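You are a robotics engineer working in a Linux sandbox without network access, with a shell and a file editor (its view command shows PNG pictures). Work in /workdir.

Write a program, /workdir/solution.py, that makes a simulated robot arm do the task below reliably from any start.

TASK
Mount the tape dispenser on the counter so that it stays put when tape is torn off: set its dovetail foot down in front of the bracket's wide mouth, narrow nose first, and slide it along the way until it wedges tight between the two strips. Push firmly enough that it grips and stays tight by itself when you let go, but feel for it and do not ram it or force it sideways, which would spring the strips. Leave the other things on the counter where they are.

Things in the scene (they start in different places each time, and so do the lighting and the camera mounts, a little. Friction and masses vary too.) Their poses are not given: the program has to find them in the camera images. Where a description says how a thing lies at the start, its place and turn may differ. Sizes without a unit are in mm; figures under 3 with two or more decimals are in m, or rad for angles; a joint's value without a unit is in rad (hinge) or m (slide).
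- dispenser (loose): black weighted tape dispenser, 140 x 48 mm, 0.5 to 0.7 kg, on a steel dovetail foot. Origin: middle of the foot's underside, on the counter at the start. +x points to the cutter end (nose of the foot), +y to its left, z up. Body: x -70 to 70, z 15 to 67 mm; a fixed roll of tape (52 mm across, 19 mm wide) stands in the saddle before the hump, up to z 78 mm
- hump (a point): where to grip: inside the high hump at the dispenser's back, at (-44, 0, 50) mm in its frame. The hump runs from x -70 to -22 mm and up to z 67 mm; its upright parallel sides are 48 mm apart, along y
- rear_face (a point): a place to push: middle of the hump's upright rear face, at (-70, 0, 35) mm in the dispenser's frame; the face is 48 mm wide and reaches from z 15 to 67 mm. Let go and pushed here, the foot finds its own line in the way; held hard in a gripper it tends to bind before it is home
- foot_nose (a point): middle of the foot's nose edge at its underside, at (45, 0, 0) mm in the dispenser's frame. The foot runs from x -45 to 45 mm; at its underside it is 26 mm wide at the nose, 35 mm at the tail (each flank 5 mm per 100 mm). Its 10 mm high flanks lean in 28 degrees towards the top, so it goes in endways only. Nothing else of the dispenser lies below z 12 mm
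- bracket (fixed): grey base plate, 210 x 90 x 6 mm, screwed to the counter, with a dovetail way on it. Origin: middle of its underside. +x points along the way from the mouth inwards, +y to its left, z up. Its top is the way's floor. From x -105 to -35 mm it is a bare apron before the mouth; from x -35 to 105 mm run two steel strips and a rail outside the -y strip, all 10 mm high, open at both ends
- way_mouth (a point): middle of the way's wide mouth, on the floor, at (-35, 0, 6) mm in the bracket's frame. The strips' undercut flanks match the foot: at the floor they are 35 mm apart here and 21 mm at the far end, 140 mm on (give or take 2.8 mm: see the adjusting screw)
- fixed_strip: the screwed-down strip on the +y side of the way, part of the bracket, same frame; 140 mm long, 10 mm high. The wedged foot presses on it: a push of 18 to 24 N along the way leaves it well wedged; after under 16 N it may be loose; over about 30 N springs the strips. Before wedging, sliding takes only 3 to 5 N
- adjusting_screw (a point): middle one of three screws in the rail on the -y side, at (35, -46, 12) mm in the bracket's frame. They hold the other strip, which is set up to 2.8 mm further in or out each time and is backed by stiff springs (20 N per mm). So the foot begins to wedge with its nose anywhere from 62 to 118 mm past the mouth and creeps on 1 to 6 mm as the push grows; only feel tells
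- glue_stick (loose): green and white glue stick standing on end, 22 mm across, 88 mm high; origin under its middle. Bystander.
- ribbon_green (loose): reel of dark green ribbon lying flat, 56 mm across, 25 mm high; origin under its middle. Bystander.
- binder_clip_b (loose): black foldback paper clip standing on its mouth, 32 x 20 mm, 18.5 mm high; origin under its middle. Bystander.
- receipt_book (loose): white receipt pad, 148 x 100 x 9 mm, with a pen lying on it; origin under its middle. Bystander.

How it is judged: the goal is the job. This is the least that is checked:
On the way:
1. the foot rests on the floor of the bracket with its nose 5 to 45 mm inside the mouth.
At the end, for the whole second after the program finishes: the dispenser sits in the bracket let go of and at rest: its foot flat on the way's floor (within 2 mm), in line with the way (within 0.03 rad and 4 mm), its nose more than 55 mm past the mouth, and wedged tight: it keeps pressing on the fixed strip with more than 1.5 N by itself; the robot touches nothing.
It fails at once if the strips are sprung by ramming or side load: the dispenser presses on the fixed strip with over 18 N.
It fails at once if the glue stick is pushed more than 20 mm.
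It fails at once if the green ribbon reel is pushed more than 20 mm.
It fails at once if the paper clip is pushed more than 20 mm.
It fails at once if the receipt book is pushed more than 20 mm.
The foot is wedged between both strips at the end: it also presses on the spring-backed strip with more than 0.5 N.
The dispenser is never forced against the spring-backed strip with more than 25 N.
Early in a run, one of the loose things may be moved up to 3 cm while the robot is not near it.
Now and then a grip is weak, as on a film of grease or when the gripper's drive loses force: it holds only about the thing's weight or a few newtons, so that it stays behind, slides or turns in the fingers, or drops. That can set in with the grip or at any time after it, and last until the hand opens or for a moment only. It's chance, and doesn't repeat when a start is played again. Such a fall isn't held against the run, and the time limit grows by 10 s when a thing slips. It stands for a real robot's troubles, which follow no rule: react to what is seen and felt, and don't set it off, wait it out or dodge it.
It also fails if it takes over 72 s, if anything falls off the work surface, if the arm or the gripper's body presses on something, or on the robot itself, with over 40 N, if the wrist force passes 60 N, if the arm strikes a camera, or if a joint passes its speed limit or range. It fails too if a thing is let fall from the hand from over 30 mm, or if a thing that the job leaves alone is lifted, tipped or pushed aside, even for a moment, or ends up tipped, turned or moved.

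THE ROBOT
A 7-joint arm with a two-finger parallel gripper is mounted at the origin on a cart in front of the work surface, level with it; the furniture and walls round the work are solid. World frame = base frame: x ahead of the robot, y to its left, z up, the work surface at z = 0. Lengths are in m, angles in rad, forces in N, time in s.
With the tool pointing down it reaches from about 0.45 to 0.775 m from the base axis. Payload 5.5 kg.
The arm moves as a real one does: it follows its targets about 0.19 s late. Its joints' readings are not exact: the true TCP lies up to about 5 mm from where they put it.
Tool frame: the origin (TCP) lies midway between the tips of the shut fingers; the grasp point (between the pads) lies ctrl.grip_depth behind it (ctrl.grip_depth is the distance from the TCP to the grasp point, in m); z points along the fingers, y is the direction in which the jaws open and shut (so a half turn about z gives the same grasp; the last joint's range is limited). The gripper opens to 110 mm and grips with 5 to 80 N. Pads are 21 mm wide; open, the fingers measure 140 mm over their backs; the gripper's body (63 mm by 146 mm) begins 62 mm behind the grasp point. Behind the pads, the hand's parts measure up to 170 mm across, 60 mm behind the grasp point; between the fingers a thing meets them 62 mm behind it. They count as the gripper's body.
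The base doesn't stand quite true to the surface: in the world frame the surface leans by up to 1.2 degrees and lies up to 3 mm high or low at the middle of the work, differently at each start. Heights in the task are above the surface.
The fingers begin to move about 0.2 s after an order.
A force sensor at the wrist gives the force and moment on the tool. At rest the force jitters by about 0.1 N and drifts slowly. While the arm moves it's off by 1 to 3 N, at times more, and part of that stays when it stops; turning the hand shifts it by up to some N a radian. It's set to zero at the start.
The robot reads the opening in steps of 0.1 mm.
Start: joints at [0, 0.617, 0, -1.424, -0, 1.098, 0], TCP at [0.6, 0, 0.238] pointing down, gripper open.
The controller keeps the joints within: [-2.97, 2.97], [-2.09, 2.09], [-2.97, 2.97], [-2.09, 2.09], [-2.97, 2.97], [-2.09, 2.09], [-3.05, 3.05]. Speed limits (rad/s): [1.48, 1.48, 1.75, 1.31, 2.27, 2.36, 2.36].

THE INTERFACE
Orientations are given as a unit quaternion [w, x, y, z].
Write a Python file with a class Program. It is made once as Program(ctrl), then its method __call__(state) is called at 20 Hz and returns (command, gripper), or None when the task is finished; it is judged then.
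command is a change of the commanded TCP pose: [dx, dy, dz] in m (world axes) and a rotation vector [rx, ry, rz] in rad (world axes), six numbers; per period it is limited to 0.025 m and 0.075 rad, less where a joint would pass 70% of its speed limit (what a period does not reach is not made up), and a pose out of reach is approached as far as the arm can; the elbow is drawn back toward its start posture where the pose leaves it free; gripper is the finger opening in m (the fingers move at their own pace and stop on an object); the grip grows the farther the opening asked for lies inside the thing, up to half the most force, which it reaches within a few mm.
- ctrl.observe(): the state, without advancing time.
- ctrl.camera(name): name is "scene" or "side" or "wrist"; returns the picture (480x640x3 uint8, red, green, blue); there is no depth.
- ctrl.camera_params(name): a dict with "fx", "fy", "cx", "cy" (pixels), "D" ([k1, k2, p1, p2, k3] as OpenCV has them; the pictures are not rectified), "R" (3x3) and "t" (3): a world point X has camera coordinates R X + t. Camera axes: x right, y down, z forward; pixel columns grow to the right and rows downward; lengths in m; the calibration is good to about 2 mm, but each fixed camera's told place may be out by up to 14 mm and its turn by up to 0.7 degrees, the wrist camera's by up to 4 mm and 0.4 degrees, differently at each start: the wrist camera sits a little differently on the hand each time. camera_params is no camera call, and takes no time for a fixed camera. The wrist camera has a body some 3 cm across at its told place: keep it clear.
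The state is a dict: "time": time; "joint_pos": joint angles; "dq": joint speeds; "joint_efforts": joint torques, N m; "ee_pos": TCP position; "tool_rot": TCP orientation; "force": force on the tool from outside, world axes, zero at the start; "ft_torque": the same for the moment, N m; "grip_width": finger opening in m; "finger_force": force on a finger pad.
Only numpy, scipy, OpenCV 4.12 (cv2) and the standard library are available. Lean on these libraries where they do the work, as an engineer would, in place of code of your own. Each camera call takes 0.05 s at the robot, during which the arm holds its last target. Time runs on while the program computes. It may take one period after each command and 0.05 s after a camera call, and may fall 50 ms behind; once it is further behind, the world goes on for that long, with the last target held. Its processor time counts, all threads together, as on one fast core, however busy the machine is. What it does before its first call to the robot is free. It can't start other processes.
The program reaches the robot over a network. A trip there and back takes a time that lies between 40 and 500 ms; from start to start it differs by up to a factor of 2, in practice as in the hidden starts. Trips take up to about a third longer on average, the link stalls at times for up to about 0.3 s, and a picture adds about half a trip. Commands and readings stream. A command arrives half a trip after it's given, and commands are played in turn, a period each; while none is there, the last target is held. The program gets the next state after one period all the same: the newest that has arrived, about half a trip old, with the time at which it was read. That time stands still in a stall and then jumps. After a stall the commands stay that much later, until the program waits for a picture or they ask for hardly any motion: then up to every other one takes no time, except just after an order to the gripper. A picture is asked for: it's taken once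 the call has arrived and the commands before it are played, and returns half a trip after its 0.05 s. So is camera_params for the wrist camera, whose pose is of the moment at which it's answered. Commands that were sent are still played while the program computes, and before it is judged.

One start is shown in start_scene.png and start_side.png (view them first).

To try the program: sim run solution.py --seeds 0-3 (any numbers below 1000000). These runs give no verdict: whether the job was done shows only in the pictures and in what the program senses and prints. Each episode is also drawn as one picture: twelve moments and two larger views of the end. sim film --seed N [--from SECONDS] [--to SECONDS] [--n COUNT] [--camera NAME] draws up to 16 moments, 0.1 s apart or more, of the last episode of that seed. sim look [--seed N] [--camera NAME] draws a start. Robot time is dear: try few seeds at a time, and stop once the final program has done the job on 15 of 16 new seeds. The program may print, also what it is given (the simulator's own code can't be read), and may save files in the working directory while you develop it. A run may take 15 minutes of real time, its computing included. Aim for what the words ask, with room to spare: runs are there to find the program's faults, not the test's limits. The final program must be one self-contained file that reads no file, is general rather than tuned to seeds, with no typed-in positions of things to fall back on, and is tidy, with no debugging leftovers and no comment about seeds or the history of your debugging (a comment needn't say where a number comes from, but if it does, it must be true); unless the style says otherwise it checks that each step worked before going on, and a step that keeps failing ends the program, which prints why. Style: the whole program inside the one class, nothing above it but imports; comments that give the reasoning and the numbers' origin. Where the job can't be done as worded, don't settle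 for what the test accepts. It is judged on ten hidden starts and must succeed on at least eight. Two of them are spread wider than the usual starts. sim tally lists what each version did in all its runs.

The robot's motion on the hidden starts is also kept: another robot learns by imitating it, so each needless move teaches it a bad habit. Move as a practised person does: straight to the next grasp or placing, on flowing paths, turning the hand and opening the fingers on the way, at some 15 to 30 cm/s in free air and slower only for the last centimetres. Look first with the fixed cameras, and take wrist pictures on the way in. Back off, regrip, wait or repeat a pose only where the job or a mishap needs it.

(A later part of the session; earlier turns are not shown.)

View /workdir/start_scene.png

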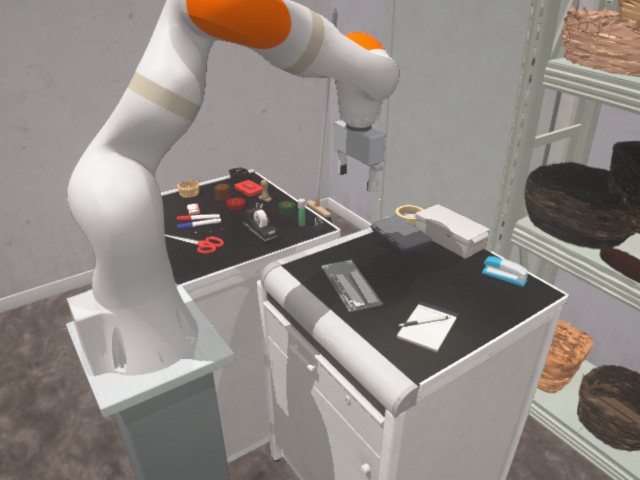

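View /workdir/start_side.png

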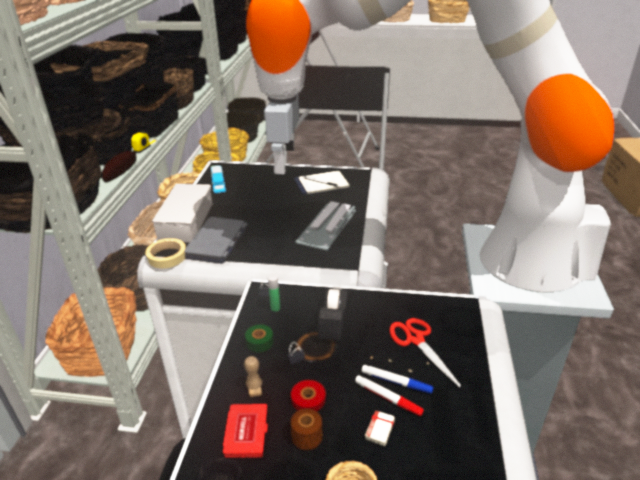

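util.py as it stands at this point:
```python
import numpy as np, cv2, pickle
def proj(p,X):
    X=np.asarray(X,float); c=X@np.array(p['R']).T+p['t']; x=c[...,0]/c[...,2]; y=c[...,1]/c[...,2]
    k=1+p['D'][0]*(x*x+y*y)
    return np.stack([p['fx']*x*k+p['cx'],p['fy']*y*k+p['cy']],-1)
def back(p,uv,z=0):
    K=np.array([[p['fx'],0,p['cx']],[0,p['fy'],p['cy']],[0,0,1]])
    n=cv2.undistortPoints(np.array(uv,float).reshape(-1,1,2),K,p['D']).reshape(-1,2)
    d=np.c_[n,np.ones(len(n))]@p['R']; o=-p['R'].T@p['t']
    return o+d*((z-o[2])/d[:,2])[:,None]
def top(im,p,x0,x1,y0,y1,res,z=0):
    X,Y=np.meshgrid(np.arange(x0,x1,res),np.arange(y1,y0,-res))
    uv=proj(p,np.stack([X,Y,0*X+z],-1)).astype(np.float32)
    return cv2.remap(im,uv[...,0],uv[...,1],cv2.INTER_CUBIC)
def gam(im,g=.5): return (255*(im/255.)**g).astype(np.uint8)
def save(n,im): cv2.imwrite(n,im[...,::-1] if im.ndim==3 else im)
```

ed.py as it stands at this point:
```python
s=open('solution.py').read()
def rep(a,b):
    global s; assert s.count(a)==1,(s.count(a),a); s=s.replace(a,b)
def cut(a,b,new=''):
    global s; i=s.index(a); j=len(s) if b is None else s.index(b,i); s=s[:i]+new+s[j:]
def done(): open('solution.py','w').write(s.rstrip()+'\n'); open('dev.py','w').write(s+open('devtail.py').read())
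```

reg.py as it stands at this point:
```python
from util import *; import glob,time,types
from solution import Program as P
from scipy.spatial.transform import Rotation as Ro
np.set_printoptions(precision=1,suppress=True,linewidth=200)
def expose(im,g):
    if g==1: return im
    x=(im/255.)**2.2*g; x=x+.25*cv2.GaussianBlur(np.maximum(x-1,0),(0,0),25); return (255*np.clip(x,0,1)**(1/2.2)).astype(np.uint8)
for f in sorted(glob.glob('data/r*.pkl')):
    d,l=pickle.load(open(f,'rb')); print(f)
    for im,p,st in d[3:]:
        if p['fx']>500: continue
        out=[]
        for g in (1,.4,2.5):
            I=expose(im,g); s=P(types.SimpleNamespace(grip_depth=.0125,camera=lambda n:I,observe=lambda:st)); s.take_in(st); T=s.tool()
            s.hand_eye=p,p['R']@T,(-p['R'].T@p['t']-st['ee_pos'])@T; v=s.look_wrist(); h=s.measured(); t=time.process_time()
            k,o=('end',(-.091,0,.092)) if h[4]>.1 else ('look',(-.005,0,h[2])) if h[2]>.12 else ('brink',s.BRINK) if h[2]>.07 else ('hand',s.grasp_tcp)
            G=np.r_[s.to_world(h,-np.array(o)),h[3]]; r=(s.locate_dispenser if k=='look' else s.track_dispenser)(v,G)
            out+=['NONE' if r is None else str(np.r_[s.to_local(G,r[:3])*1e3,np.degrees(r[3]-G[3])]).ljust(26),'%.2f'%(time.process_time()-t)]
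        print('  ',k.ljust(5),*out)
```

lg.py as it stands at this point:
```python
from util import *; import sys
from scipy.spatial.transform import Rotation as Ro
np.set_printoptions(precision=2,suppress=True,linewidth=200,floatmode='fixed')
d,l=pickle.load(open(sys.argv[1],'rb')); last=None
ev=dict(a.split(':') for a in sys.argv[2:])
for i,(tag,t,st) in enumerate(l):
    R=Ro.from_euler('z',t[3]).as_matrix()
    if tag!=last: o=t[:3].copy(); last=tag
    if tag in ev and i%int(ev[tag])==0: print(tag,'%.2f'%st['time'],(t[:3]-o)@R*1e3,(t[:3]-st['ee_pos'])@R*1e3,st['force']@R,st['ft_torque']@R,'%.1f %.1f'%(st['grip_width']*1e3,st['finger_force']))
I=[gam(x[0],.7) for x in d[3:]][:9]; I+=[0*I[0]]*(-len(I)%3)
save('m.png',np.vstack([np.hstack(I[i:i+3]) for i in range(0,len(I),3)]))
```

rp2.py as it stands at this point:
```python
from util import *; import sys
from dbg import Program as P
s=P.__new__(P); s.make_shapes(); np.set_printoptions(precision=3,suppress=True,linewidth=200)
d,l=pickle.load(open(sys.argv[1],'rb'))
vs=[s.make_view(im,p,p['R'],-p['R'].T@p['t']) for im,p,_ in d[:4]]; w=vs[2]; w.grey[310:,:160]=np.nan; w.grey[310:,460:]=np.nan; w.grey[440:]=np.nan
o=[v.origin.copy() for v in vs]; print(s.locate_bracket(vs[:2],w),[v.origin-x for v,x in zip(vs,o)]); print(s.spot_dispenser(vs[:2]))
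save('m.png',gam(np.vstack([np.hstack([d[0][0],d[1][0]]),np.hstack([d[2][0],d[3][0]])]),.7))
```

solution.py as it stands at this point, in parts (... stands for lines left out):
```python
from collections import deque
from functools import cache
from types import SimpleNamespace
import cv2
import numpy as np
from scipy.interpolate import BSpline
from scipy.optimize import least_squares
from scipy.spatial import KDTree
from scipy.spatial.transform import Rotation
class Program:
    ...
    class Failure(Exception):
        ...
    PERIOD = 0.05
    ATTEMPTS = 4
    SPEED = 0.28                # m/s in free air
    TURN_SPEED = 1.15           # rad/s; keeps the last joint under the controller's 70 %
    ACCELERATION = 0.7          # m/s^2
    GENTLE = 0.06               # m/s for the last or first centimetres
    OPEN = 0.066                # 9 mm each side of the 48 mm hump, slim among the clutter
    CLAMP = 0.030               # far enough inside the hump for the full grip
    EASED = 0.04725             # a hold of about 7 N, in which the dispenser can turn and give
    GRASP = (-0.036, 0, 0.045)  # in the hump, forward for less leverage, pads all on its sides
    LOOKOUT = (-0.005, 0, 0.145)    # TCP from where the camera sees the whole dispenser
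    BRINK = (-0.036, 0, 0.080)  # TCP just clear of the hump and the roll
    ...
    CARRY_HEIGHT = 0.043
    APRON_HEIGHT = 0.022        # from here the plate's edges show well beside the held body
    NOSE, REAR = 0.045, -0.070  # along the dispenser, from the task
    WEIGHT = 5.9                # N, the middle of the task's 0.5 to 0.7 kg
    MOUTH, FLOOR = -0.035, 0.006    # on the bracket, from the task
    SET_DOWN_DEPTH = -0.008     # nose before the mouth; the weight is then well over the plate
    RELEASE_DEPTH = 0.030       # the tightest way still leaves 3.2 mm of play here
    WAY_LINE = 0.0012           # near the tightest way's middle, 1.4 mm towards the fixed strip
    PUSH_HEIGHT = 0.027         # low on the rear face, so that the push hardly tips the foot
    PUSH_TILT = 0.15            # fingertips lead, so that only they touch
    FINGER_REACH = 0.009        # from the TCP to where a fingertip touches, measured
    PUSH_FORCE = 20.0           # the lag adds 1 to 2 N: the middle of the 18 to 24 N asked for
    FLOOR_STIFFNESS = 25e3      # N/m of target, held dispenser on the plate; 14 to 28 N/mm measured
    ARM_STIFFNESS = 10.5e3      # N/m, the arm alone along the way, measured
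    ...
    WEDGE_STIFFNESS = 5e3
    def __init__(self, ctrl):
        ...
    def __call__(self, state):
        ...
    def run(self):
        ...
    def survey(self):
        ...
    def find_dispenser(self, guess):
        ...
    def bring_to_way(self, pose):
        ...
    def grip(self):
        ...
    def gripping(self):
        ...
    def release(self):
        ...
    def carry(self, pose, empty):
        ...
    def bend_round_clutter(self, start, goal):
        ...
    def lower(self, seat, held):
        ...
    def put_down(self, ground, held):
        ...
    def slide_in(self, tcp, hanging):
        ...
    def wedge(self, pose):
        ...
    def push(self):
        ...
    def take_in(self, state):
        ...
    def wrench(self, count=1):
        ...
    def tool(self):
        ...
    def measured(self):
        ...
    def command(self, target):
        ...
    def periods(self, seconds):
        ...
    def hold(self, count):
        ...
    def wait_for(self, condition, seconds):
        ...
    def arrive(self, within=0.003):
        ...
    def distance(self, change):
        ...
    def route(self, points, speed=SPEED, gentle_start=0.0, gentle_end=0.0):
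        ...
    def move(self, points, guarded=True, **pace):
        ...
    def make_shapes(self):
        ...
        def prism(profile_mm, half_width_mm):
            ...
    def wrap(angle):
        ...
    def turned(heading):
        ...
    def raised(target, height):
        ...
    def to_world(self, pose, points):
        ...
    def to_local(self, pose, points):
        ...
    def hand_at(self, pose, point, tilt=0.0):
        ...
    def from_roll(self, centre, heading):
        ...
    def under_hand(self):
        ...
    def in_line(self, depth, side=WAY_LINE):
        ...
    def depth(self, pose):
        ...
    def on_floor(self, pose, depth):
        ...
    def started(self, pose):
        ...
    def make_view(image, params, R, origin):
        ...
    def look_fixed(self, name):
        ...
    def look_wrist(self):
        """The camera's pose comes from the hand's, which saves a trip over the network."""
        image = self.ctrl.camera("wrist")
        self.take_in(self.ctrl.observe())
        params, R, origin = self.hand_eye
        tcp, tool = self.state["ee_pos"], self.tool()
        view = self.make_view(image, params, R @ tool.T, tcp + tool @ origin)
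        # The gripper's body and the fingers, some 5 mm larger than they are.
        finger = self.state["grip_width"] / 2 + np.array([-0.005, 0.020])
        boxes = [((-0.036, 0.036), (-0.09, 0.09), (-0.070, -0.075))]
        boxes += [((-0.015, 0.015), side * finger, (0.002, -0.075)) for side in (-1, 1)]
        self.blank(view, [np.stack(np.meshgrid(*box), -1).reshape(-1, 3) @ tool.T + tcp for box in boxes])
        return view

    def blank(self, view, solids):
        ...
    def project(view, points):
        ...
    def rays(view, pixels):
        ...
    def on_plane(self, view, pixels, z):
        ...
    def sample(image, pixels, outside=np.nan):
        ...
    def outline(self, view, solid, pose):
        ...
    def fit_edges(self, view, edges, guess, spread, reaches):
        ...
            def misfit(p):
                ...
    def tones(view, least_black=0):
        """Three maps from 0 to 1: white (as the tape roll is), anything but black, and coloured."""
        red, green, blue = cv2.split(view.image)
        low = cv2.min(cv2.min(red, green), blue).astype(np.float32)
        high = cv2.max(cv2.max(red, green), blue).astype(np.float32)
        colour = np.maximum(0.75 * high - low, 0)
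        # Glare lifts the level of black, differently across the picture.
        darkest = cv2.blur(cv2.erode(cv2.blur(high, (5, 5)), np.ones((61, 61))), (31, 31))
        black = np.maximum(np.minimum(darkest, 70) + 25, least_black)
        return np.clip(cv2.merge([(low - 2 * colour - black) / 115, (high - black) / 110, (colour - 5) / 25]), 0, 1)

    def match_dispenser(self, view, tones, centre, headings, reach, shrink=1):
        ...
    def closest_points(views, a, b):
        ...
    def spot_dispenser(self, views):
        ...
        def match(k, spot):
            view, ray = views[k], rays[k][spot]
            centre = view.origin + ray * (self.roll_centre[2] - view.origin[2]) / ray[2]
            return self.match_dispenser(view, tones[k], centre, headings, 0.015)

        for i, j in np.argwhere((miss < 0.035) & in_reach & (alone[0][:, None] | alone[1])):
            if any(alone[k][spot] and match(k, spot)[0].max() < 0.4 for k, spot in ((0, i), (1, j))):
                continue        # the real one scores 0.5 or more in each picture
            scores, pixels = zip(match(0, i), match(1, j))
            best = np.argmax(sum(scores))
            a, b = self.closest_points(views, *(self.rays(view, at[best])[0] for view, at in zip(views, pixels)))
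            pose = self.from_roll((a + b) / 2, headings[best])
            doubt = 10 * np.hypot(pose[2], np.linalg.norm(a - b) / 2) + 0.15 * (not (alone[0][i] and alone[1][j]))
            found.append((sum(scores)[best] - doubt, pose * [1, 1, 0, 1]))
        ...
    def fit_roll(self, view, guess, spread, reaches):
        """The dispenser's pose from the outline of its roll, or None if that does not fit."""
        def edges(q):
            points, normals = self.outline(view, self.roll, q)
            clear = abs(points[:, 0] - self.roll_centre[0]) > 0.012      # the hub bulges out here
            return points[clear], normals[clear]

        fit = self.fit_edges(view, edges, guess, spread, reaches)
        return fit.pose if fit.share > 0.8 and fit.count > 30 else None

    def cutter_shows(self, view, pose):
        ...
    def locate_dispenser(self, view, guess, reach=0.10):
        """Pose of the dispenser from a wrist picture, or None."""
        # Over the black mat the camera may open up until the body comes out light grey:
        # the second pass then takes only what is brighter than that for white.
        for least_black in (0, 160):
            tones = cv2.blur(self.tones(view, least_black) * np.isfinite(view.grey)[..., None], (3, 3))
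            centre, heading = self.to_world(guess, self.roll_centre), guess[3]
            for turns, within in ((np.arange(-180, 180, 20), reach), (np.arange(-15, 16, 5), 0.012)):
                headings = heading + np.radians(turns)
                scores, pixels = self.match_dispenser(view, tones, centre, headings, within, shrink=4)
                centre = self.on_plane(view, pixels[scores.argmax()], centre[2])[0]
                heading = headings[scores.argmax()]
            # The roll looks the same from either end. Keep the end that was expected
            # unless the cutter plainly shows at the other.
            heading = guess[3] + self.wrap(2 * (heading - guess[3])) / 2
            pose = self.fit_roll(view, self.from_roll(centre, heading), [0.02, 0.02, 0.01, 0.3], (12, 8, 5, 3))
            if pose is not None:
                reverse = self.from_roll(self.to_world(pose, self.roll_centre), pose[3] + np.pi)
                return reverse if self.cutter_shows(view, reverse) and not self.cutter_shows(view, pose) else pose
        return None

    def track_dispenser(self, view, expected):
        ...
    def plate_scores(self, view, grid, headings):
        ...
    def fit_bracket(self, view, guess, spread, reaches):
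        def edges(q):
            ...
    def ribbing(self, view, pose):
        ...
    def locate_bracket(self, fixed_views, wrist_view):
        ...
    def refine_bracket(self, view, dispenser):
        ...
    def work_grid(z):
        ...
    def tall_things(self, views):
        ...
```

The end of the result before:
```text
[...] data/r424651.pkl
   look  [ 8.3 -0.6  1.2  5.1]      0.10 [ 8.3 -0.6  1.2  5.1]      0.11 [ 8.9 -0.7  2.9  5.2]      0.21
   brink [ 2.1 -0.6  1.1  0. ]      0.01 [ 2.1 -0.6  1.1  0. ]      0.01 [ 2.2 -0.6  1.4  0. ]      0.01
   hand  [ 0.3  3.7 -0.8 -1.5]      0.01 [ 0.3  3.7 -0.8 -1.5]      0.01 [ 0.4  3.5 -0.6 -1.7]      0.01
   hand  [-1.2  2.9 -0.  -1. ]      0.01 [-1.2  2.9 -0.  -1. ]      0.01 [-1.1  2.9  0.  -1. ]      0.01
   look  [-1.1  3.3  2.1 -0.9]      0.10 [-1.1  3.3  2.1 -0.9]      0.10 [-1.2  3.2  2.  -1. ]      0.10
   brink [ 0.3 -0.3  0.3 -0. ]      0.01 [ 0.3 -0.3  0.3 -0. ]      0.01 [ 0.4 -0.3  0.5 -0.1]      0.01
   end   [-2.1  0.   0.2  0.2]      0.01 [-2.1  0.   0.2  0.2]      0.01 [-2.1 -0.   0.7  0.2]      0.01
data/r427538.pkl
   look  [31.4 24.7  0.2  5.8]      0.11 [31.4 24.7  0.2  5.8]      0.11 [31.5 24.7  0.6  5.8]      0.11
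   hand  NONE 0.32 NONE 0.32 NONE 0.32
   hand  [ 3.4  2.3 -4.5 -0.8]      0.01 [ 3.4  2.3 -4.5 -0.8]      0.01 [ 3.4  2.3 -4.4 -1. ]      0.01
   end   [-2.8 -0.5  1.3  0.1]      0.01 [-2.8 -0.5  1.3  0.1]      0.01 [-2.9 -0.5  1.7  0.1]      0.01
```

```bash
cd /workdir; cat > dbg1.py <<'E'
from util import *; import types,glob
from solution import Program as P
np.set_printoptions(precision=1,suppress=True)
class Q(P):
    def fit_edges(s,v,e,g,sp,r):
        f=P.fit_edges(s,v,e,g,sp,r); print(r,(f.pose-g)*1e3,f.count,round(f.share,2)); im=v.image.copy(); im[np.isnan(v.grey)]//=2
        for u in s.project(v,s.to_world(f.pose,e(f.pose)[0])): cv2.circle(im,u.round().astype(int),1,(255,0,0),-1)
        O.append(im); return f
O=[]
d,l=pickle.load(open('data/r427538.pkl','rb')); im,p,st=d[4]
s=Q(types.SimpleNamespace(grip_depth=.0125,camera=lambda n:im,observe=lambda:st)); s.take_in(st); T=s.tool()
s.hand_eye=p,p['R']@T,(-p['R'].T@p['t']-st['ee_pos'])@T; s.track_dispenser(s.look_wrist(),s.under_hand()); save('m.png',np.hstack(O))
E
python3 dbg1.py
```

View /workdir/m.png

```text
(18, 10, 5, 3) [  4.   -2.7  -4.3 -14. ] 78 0.74
(12, 8, 5, 3) [  0.2   2.1  -4.3 -14.1] 77 0.73
(12, 8, 5, 3) [ -0.4   4.2  -4.3 -15.3] 75 0.72
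```

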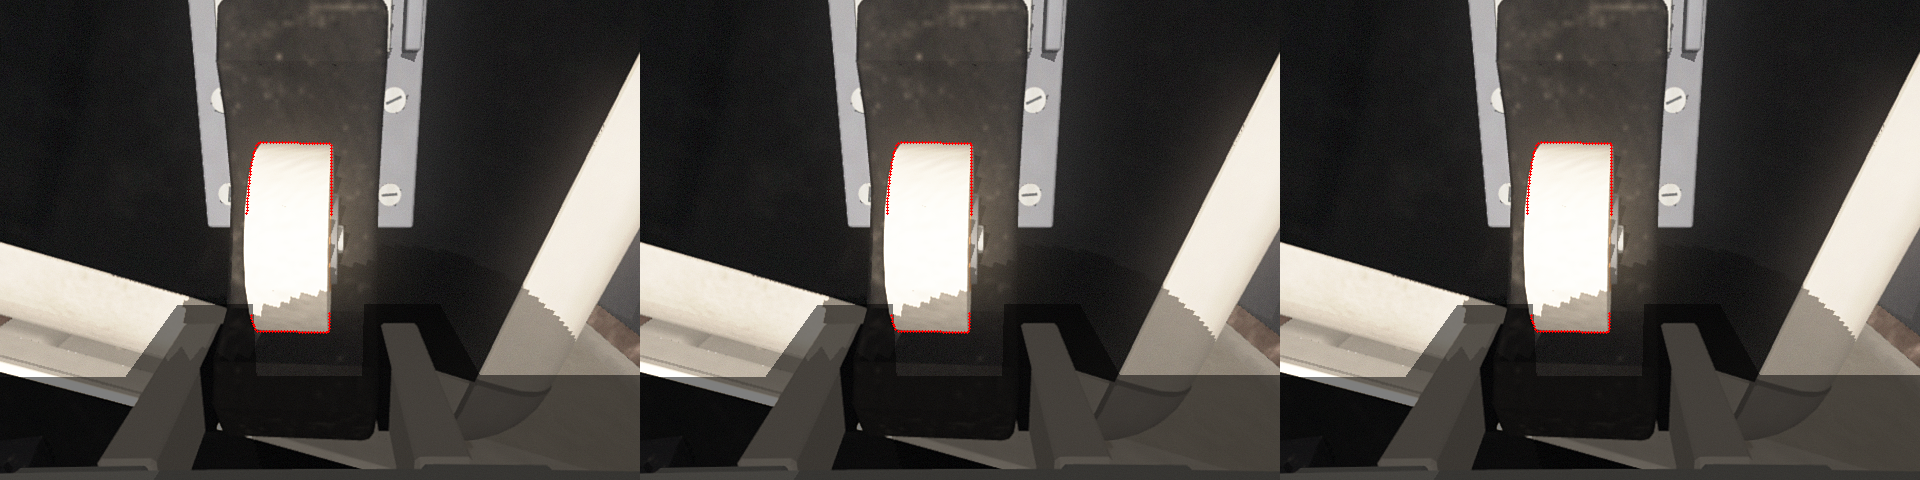

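```bash
cd /workdir; python3 - <<'E'
from ed import *
rep("            clear = abs(points[:, 0] - self.roll_centre[0]) > 0.012      # the hub bulges out here\n","""            # The hub, some 28 mm across, bulges out of the middle of each side.
            lengthwise = np.cross([0, 1, 0], self.to_local(q, view.origin) - self.roll_centre)
            clear = abs((points - self.roll_centre) @ lengthwise) > 0.014 * np.linalg.norm(lengthwise)
""")
rep("fit.share > 0.8 and fit.count > 30","fit.share > 0.68 and fit.count > 30")
rep("# The gripper's body and the fingers, some 5 mm larger than they are.","# What shows of the gripper's body and the fingers, with a few mm to spare.")
rep("[-0.005, 0.020]","[-0.002, 0.020]"); rep("((-0.036, 0.036), (-0.09, 0.09), (-0.070, -0.075))","((-0.026, 0.026), (-0.09, 0.09), (-0.074, -0.075))")
rep("for least_black in (0, 160):","for least_black in (0, 160, 220):"); rep("the second pass then takes only","the later passes then take only")
rep("        return np.clip(cv2.merge([(low - 2 * colour - black) / 115, (high - black) / 110, (colour - 5) / 25]), 0, 1)","        span = np.minimum(255 - black, 112)\n        return np.clip(cv2.merge([(low - 2 * colour - black) / span, (high - black) / span, (colour - 5) / 25]), 0, 1)")
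done()
E
python3 reg.py | grep -B1 NONE
cat > mk.sh <<'E'
# usage: mk.sh tag tick duration opening -> weak grip injected once
cat dev.py > inj.py; cat >> inj.py <<F
Dev=Program
class Program(Dev):
    left=None; fake=0
    def take_in(s,st):
        if s.fake>0 and st['grip_width']>.044: st=dict(st,finger_force=40.)
        super().take_in(st)
    def tamper(s,tag,r):
        s.fake-=1
        if s.left is None and tag=='$1' and s.n>=$2: s.left=$3
        if s.left:
            s.left=0 if r[1]>.05 else s.left-1
            if s.left: s.fake=14; return r[0],$4
        return r
F
E
sim run dev.py --seeds 16; sh mk.sh carry 24 999 0.0476; sim run inj.py --seeds 7;  sh mk.sh carry 19 6 0.0476; sim run inj.py --seeds 8; sh mk.sh grip 7 999 0.0478; sim run inj.py --seeds 9
```

```text
data/r412624.pkl
   look  [25.4 -4.   2.7 -1.7]      0.20 [25.4 -4.   2.7 -1.7]      0.09 NONE 0.27
   look  [15.9  1.   2.4 -1.2]      0.19 [15.9  1.   2.4 -1.2]      0.10 NONE 0.29
   look  [-55.6 -23.6 -40.8 -20.5]  0.10 [-54.8 -23.3 -39.5 -19.8]  0.10 NONE 0.29
seed 16: ran (35.18 s, 1.02 s of it while the program computed)
  peaks (forces smoothed over 0.04 s; joint_speed as a share of its limit): {'wrist_N': 26.91, 'joint_speed': 0.63}
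  printed:
    guess [ 0.4258  0.2994 -0.     -1.5708] found [ 0.4221  0.2738  0.0026 -1.5958] B [ 0.5622 -0.0767 -0.0014 -1.6851]
    track (array([ 0.9,  0.5, -1.2]), 0.001, array([-331.4, -178.6,    2.8]))
    bow [-0.0525 -0.0308]
    track (array([-0.1,  1. , -1.2]), -0.01, array([-88.1,   2. ,  26.7]))
    refine True [ 2.7 -0.8  3.   2.7] D in B [-88.6  -0.5  23.7] -0.013
    track (array([-1.7,  0.6,  0.2]), -0.017, array([-51.5,   0.9,   6.7]))
    track (array([-2.2, -0.7,  1.8]), 0.0, array([35.9, -0.7,  7.8]))
    refine True [ 0.5  1.  -0.1  1. ] D in B [37.  -1.1  7.9] -0.001
    Wedged with 21.4 N, the nose 117 mm past the mouth.
    412624 find_dispenser@0.0 bring_to_way@5.5 grip@6.7 carry@7.3 lower@10.1 bring_to_way@11.3 slide_in@11.6 release@13.9 wedge@14.2 push@16.1 wedge@32.2 end@33.4
    push: drift [0.  0.1 0.4] Kenv 0.2 maxside 2.2
    slide F [-8.8 -3.4  0. ] [ 0.3  0.  15.9] pad 6.8
seed 16 drawn, picture: /workdir/pics/film_33_16.png
1 run
seed 7: stopped at 21.89 s: the force at the wrist passed 60 N (21.89 s, 2.39 s of it while the program computed)
  peaks (forces smoothed over 0.04 s; joint_speed as a share of its limit): {'wrist_N': 66.93, 'joint_speed': 0.62}
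  printed:
    guess [ 0.487   0.3228  0.     -1.5708] found [ 0.4868  0.3174  0.0037 -1.6284] B [ 0.5857 -0.0671 -0.0023 -1.7631]
    track (array([2.7, 0.8, 0.6]), 0.009, array([-355.9, -169.5,    6.6]))
    bow [-0.1185 -0.0486]
    guess [ 0.6037  0.0191  0.0258 -1.7631] found None B [ 0.5857 -0.0671 -0.0023 -1.7631]
    track None
    Trying again: the dispenser shifted in the fingers.
    guess [ 0.6038  0.0191  0.0038 -1.7632] found None B [ 0.5857 -0.0671 -0.0023 -1.7631]
    guess [0.3088 0.5813 0.     1.5708] found [ 0.332   0.5378 -0.0275  1.2458] B [ 0.5857 -0.0671 -0.0023 -1.7631]
    guess [ 0.332   0.5378 -0.0275  1.2458] found [ 0.3385  0.5315 -0.0328  1.3051] B [ 0.5857 -0.0671 -0.0023 -1.7631]
    track (array([-3.9, -8.2, -5.3]), 0.059, array([-540.2, -357.1,  -30.5]))
seed 7 drawn, picture: /workdir/pics/film_34_7.png
1 run
seed 8: ran (36.29 s, 1.19 s of it while the program computed)
  peaks (forces smoothed over 0.04 s; joint_speed as a share of its limit): {'wrist_N': 23.94, 'joint_speed': 0.49}
  printed:
    guess [ 0.4391  0.3139 -0.      1.2566] found [ 0.4587  0.3219 -0.0024  4.4308] B [ 0.5394 -0.0843 -0.006  -1.3741]
    track (array([0.5, 4. , 1.3]), -0.007, array([-412. ,    3.6,    4.9]))
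    track (array([ -0.1,   0.9, -13.7]), -0.023, array([-411.6,    4.3,   27.3]))
    Trying again: the dispenser slipped on the way.
    guess [ 0.4624  0.3206 -0.0008 -1.8594] found [ 0.4641  0.3246 -0.0015 -1.8798] B [ 0.5394 -0.0843 -0.006  -1.3741]
    track (array([-0. ,  0.1, -0.2]), 0.001, array([-415.7,    6.2,    4.3]))
    track (array([ 0.1,  1.7, -0.9]), -0.019, array([-87.9,   2.7,  26.9]))
    refine True [ 2.1 -2.1  3.2 -3.4] D in B [-90.4   0.8  23.7] -0.016
    track (array([-1.6,  1.3,  0.5]), -0.021, array([-51.7,   1.1,   6.7]))
    track (array([-0. ,  1.1,  1.6]), 0.002, array([19.6,  1.1,  7.6]))
    refine True [ 0.5  0.5  0.3 -0.2] D in B [20.   0.6  7.2] 0.003
    Wedged with 23.1 N, the nose 100 mm past the mouth.
    439997 find_dispenser@0.0 bring_to_way@7.8 grip@8.9 carry@9.4 lower@10.4 put_down@12.0 release@12.4 find_dispenser@12.7 bring_to_way@15.5 grip@16.5 carry@17.0 lower@19.6 bring_to_way@20.5 slide_in@20.8 release@23.3 wedge@23.6 push@25.5 wedge@33.5 end@34.6
    push: drift [0.  0.1 0.6] Kenv 4.4 maxside 1.4
    slide F [-5.1 -4.  -0.7] [ 2.5  0.2 14. ] pad 7.0
seed 8 drawn, picture: /workdir/pics/film_35_8.png
1 run
seed 9: ran (29.17 s, 1.28 s of it while the program computed)
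  peaks (forces smoothed over 0.04 s; joint_speed as a share of its limit): {'wrist_N': 23.5, 'joint_speed': 0.62}
  printed:
    guess [ 0.3986  0.2966  0.     -1.885 ] found [ 0.4128  0.3013 -0.0015 -1.9537] B [ 0.6423 -0.0662 -0.0053 -1.3803]
    track (array([ 0.4,  1.7, -0.7]), 0.012, array([-403.1, -154.5,    3. ]))
    bow [-0.0278 -0.0193]
    guess [ 0.4142  0.3002  0.0343 -1.9418] found None B [ 0.6423 -0.0662 -0.0053 -1.3803]
    track None
    Trying again: the dispenser slipped on the way.
    guess [ 0.4144  0.3002 -0.0021 -1.9419] found [ 0.4127  0.299  -0.0005 -1.9371] B [ 0.6423 -0.0662 -0.0053 -1.3803]
    track (array([-1.9,  0.3, -2. ]), -0.001, array([-403.6, -155.1,    2.8]))
    bow [-0.0139 -0.0097]
    track (array([-0.2, -1.7, -0.7]), 0.007, array([-88.2,  -0.8,  27.1]))
    refine True [-4.2 -0.   0.4  1.6] D in B [-87.4   3.5  26.6] 0.005
    track (array([-2.1, -0.9,  0.5]), -0.021, array([-51.9,   1.9,   6.9]))
    track (array([0.9, 2.4, 2.2]), 0.001, array([-11.5,   2.4,   8.2]))
    refine True [ 0.1 -0.5  0.3 -1.3] D in B [-12.    2.4   8. ] 0.002
    Wedged with 22.3 N, the nose 68 mm past the mouth.
    401333 find_dispenser@0.0 bring_to_way@5.1 grip@6.1 carry@6.6 lower@7.6 put_down@9.6 release@9.9 find_dispenser@10.2 bring_to_way@12.7 grip@13.8 carry@14.2 lower@16.9 bring_to_way@18.0 slide_in@18.2 release@20.2 wedge@20.6 push@22.4 wedge@26.4 end@27.5
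    push: drift [-0.3 -0.3  0.6] Kenv 5.5 maxside 2.9
    slide F [-7.9 -0.1 -6.9] [1.3 3.6 9.7] pad 7.0
seed 9 drawn, picture: /workdir/pics/film_36_9.png
1 run
```

```bash
cd /workdir; f=$(sim film --seed 7 --from 7.2 --to 13.2 --n 16 --camera side | awk '{print $NF}'); cp $f m2.png; f=$(sim film --seed 7 --from 7.2 --to 14.7 --n 16 --camera wrist | awk '{print $NF}'); cp $f m3.png; python3 lg.py data/r412624.pkl grip:2 push:10
sed -e 's/^            found.append((sum(scores)/            print(middle[i,j],round(miss[i,j],3),alone[0][i],alone[1][j],pose,np.array([x[best] for x in scores]),round(doubt,2)); print(np.array(scores).round(2))\n&/' solution.py > dbg.py; python3 rp2.py data/r439997.pkl
```

View /workdir/m2.png

View /workdir/m3.png

```text
grip 6.70 [0.00 0.00 0.00] [ -0.03  -0.05 -18.84] [-3.14 -3.84 -0.14] [-0.15  0.13 -0.00] 66.0 0.0
grip 6.82 [0.00 0.00 0.00] [ -0.02  -0.07 -12.17] [-3.17 -3.60  0.02] [-0.16  0.13 -0.00] 66.0 0.0
grip 6.90 [0.00 0.00 0.00] [-0.02 -0.05 -7.41] [-2.95 -3.55 -0.18] [-0.14  0.13  0.00] 66.0 0.0
grip 7.00 [0.00 0.00 0.00] [-0.06 -0.02 -3.09] [-3.19 -3.36 -0.67] [-0.15  0.13 -0.00] 66.0 0.0
grip 7.12 [0.00 0.00 0.00] [-0.06  0.00 -0.94] [-3.17 -3.64 -0.44] [-0.15  0.13  0.01] 66.0 0.0
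grip 7.18 [0.00 0.00 0.00] [-0.03  0.04 -0.46] [-3.09 -3.48 -0.11] [-0.15  0.13 -0.00] 66.0 0.0
push 16.39 [ 9.00 -0.00  0.00] [10.46 -0.04 -0.03] [-2.75 -4.03  0.10] [-0.16  0.33 -0.04] 0.4 0.0
push 16.91 [19.72 -0.00  0.00] [10.82 -0.03 -0.04] [-2.60 -4.06  0.18] [-0.15  0.33 -0.04] 0.4 0.0
push 17.42 [30.47 -0.00  0.00] [10.56 -0.08 -0.05] [-7.25 -4.07  0.85] [-0.17  1.11 -0.05] 0.4 2.0
push 17.91 [39.69 -0.00  0.00] [ 9.29 -0.16 -0.12] [-7.98 -3.92  2.25] [-0.17  1.23 -0.03] 0.4 2.7
push 18.41 [42.46 -0.00  0.00] [ 3.48 -0.18 -0.14] [-8.61 -3.73  3.43] [-0.16  1.34 -0.03] 0.4 3.2
push 18.87 [45.53 -0.00  0.00] [ 3.77 -0.18 -0.16] [-8.92 -3.95  3.55] [-0.17  1.38 -0.03] 0.4 3.4
push 19.40 [48.68 -0.00  0.00] [ 3.63 -0.24 -0.18] [-9.60 -3.86  4.06] [-0.16  1.42 -0.03] 0.4 3.7
push 19.91 [51.82 -0.00  0.00] [ 3.56 -0.20 -0.17] [-9.81 -3.91  4.77] [-0.16  1.46 -0.03] 0.4 3.9
push 20.38 [54.82 -0.00  0.00] [ 3.60 -0.25 -0.19] [-10.04  -4.03   5.14] [-0.16  1.50 -0.03] 0.4 4.1
push 20.88 [57.85 -0.00  0.00] [ 3.58 -0.27 -0.21] [-10.14  -3.91   5.40] [-0.16  1.54 -0.04] 0.4 4.3
push 21.41 [60.71 -0.00  0.00] [ 3.43 -0.28 -0.23] [-11.58  -4.59   6.42] [-0.27  1.80 -0.05] 0.4 5.2
push 21.92 [63.29 -0.01  0.00] [ 3.22 -0.27 -0.25] [-13.27  -5.20   7.18] [-0.39  2.03 -0.09] 0.4 5.9
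push 22.38 [65.57 -0.11  0.00] [ 3.23 -0.30 -0.23] [-13.99  -5.84   7.69] [-0.48  2.20 -0.11] 0.4 6.5
push 22.90 [67.92 -0.25  0.00] [ 3.17 -0.37 -0.25] [-14.57  -5.67   8.38] [-0.51  2.26 -0.11] 0.4 6.8
push 23.38 [70.14 -0.37  0.00] [ 3.16 -0.38 -0.27] [-14.54  -5.34   8.78] [-0.50  2.29 -0.11] 0.4 7.0
push 23.91 [72.51 -0.46  0.00] [ 3.10 -0.34 -0.28] [-15.40  -5.43   9.29] [-0.53  2.36 -0.10] 0.4 7.3
push 24.40 [74.59 -0.62  0.00] [ 3.05 -0.39 -0.26] [-15.90  -5.92   9.76] [-0.57  2.45 -0.12] 0.4 7.6
push 24.91 [76.75 -0.80  0.00] [ 3.04 -0.48 -0.31] [-15.79  -5.89  10.08] [-0.52  2.43 -0.11] 0.4 7.6
push 25.41 [79.01 -0.93  0.00] [ 3.07 -0.43 -0.30] [-15.18  -5.76  10.21] [-0.46  2.37 -0.11] 0.4 7.6
push 25.92 [81.07 -1.03  0.00] [ 2.94 -0.43 -0.30] [-15.70  -5.40  10.42] [-0.45  2.39 -0.09] 0.4 7.7
push 26.38 [83.24 -1.08  0.00] [ 3.03 -0.39 -0.34] [-16.16  -5.21  10.71] [-0.45  2.45 -0.09] 0.4 7.9
push 26.91 [85.30 -1.17  0.00] [ 2.92 -0.44 -0.34] [-16.83  -5.32  11.59] [-0.50  2.56 -0.09] 0.4 8.3
push 27.41 [87.28 -1.30  0.00] [ 2.92 -0.47 -0.34] [-16.90  -5.76  12.12] [-0.52  2.61 -0.11] 0.4 8.6
push 27.91 [89.17 -1.42  0.00] [ 2.92 -0.51 -0.36] [-17.02  -5.64  12.25] [-0.50  2.59 -0.10] 0.4 8.6
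push 28.41 [91.08 -1.52  0.00] [ 2.90 -0.52 -0.39] [-16.96  -5.59  12.39] [-0.48  2.59 -0.10] 0.4 8.7
push 28.90 [92.94 -1.63  0.00] [ 2.89 -0.52 -0.39] [-17.13  -5.65  12.60] [-0.47  2.62 -0.10] 0.4 8.8
push 29.40 [94.80 -1.73  0.00] [ 2.90 -0.53 -0.37] [-17.34  -5.73  13.16] [-0.47  2.64 -0.10] 0.4 8.9
push 29.88 [96.59 -1.86  0.00] [ 2.93 -0.56 -0.39] [-17.61  -5.63  13.44] [-0.46  2.64 -0.10] 0.4 9.0
push 30.42 [98.53 -1.95  0.00] [ 2.87 -0.57 -0.39] [-17.32  -5.63  13.66] [-0.43  2.63 -0.10] 0.4 9.0
push 30.90 [100.33  -2.04   0.00] [ 2.86 -0.53 -0.39] [-17.48  -5.46  13.85] [-0.42  2.65 -0.10] 0.4 9.2
push 31.42 [101.87  -2.12   0.00] [ 2.66 -0.57 -0.42] [-19.95  -5.89  15.27] [-0.52  3.11 -0.11] 0.4 10.6
push 31.90 [102.45  -2.26   0.00] [ 2.17 -0.62 -0.45] [-23.68  -5.98  16.24] [-0.58  3.77 -0.12] 0.4 12.4
[ 0.539 -0.084 -0.006 -1.374] [array([-0.023,  0.004,  0.006]), array([-0.002,  0.042,  0.006]), array([0., 0., 0.]), array([0., 0., 0.])]
[0.426 0.271 0.091] 0.031 True False [ 0.436  0.27   0.037 -2.199] [0.484 0.482] 0.57
[[0.25 0.27 0.35 0.48 0.43 0.17 0.12 0.13 0.16 0.23 0.3  0.39 0.51 0.6  0.61 0.33 0.35 0.3  0.27 0.24]
 [0.28 0.29 0.38 0.48 0.49 0.39 0.54 0.5  0.37 0.29 0.26 0.16 0.17 0.25 0.31 0.31 0.35 0.29 0.2  0.18]]
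[0.41  0.264 0.093] 0.028 True False [ 0.401  0.259  0.035 -1.885] [0.426 0.477] 0.51
[[0.25 0.27 0.35 0.48 0.43 0.17 0.12 0.13 0.16 0.23 0.3  0.39 0.51 0.6  0.61 0.33 0.35 0.3  0.27 0.24]
 [0.22 0.24 0.3  0.33 0.48 0.58 0.6  0.5  0.38 0.32 0.33 0.22 0.1  0.12 0.15 0.26 0.31 0.29 0.2  0.17]]
[0.424 0.299 0.072] 0.015 True False [0.43  0.303 0.002 0.942] [0.595 0.368] 0.18
[[0.25 0.27 0.35 0.48 0.43 0.17 0.12 0.13 0.16 0.23 0.3  0.39 0.51 0.6  0.61 0.33 0.35 0.3  0.27 0.24]
 [0.34 0.28 0.23 0.19 0.13 0.09 0.13 0.29 0.36 0.36 0.36 0.33 0.35 0.37 0.29 0.13 0.18 0.26 0.31 0.33]]
[0.44  0.314 0.064] 0.004 True True [ 0.439  0.314 -0.004  1.257] [0.608 0.573] 0.04
[[0.25 0.27 0.35 0.48 0.43 0.17 0.12 0.13 0.16 0.23 0.3  0.39 0.51 0.6  0.61 0.33 0.35 0.3  0.27 0.24]
 [0.43 0.41 0.44 0.49 0.65 0.53 0.56 0.61 0.55 0.48 0.44 0.43 0.44 0.49 0.57 0.56 0.57 0.53 0.49 0.46]]
[0.448 0.334 0.052] 0.014 True True [ 0.439  0.316 -0.005  1.257] [0.608 0.559] 0.05
[[0.25 0.27 0.35 0.48 0.43 0.17 0.12 0.13 0.16 0.23 0.3  0.39 0.51 0.6  0.61 0.33 0.35 0.3  0.27 0.24]
 [0.42 0.4  0.43 0.49 0.7  0.79 0.68 0.63 0.54 0.47 0.43 0.43 0.44 0.48 0.56 0.55 0.58 0.52 0.48 0.44]]
[0.318 0.28  0.095] 0.034 True False [ 0.326  0.305  0.041 -2.199] [0.341 0.203] 0.57
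[[ 0.39  0.39  0.27  0.34  0.27  0.08  0.06  0.08  0.07  0.1   0.14  0.15  0.06  0.15  0.34  0.46  0.45  0.46  0.4   0.34]
 [-0.03  0.07  0.21  0.2   0.2   0.17  0.25  0.18  0.16  0.13  0.08  0.04  0.03  0.04  0.04  0.02 -0.06 -0.18 -0.19 -0.09]]
[0.303 0.275 0.097] 0.032 True False [ 0.314  0.291  0.048 -2.199] [0.341 0.16 ] 0.63
[[ 0.39  0.39  0.27  0.34  0.27  0.08  0.06  0.08  0.07  0.1   0.14  0.15  0.06  0.15  0.34  0.46  0.45  0.46  0.4   0.34]
 [ 0.02  0.1   0.2   0.16  0.07 -0.04 -0.08  0.01  0.1   0.11  0.04  0.02  0.01  0.02  0.02  0.03 -0.   -0.02 -0.01  0.01]]
[array([ 0.439,  0.314, -0.   ,  1.257]), array([ 0.401,  0.259,  0.   , -1.885]), array([ 0.326,  0.305,  0.   , -2.199])]
```

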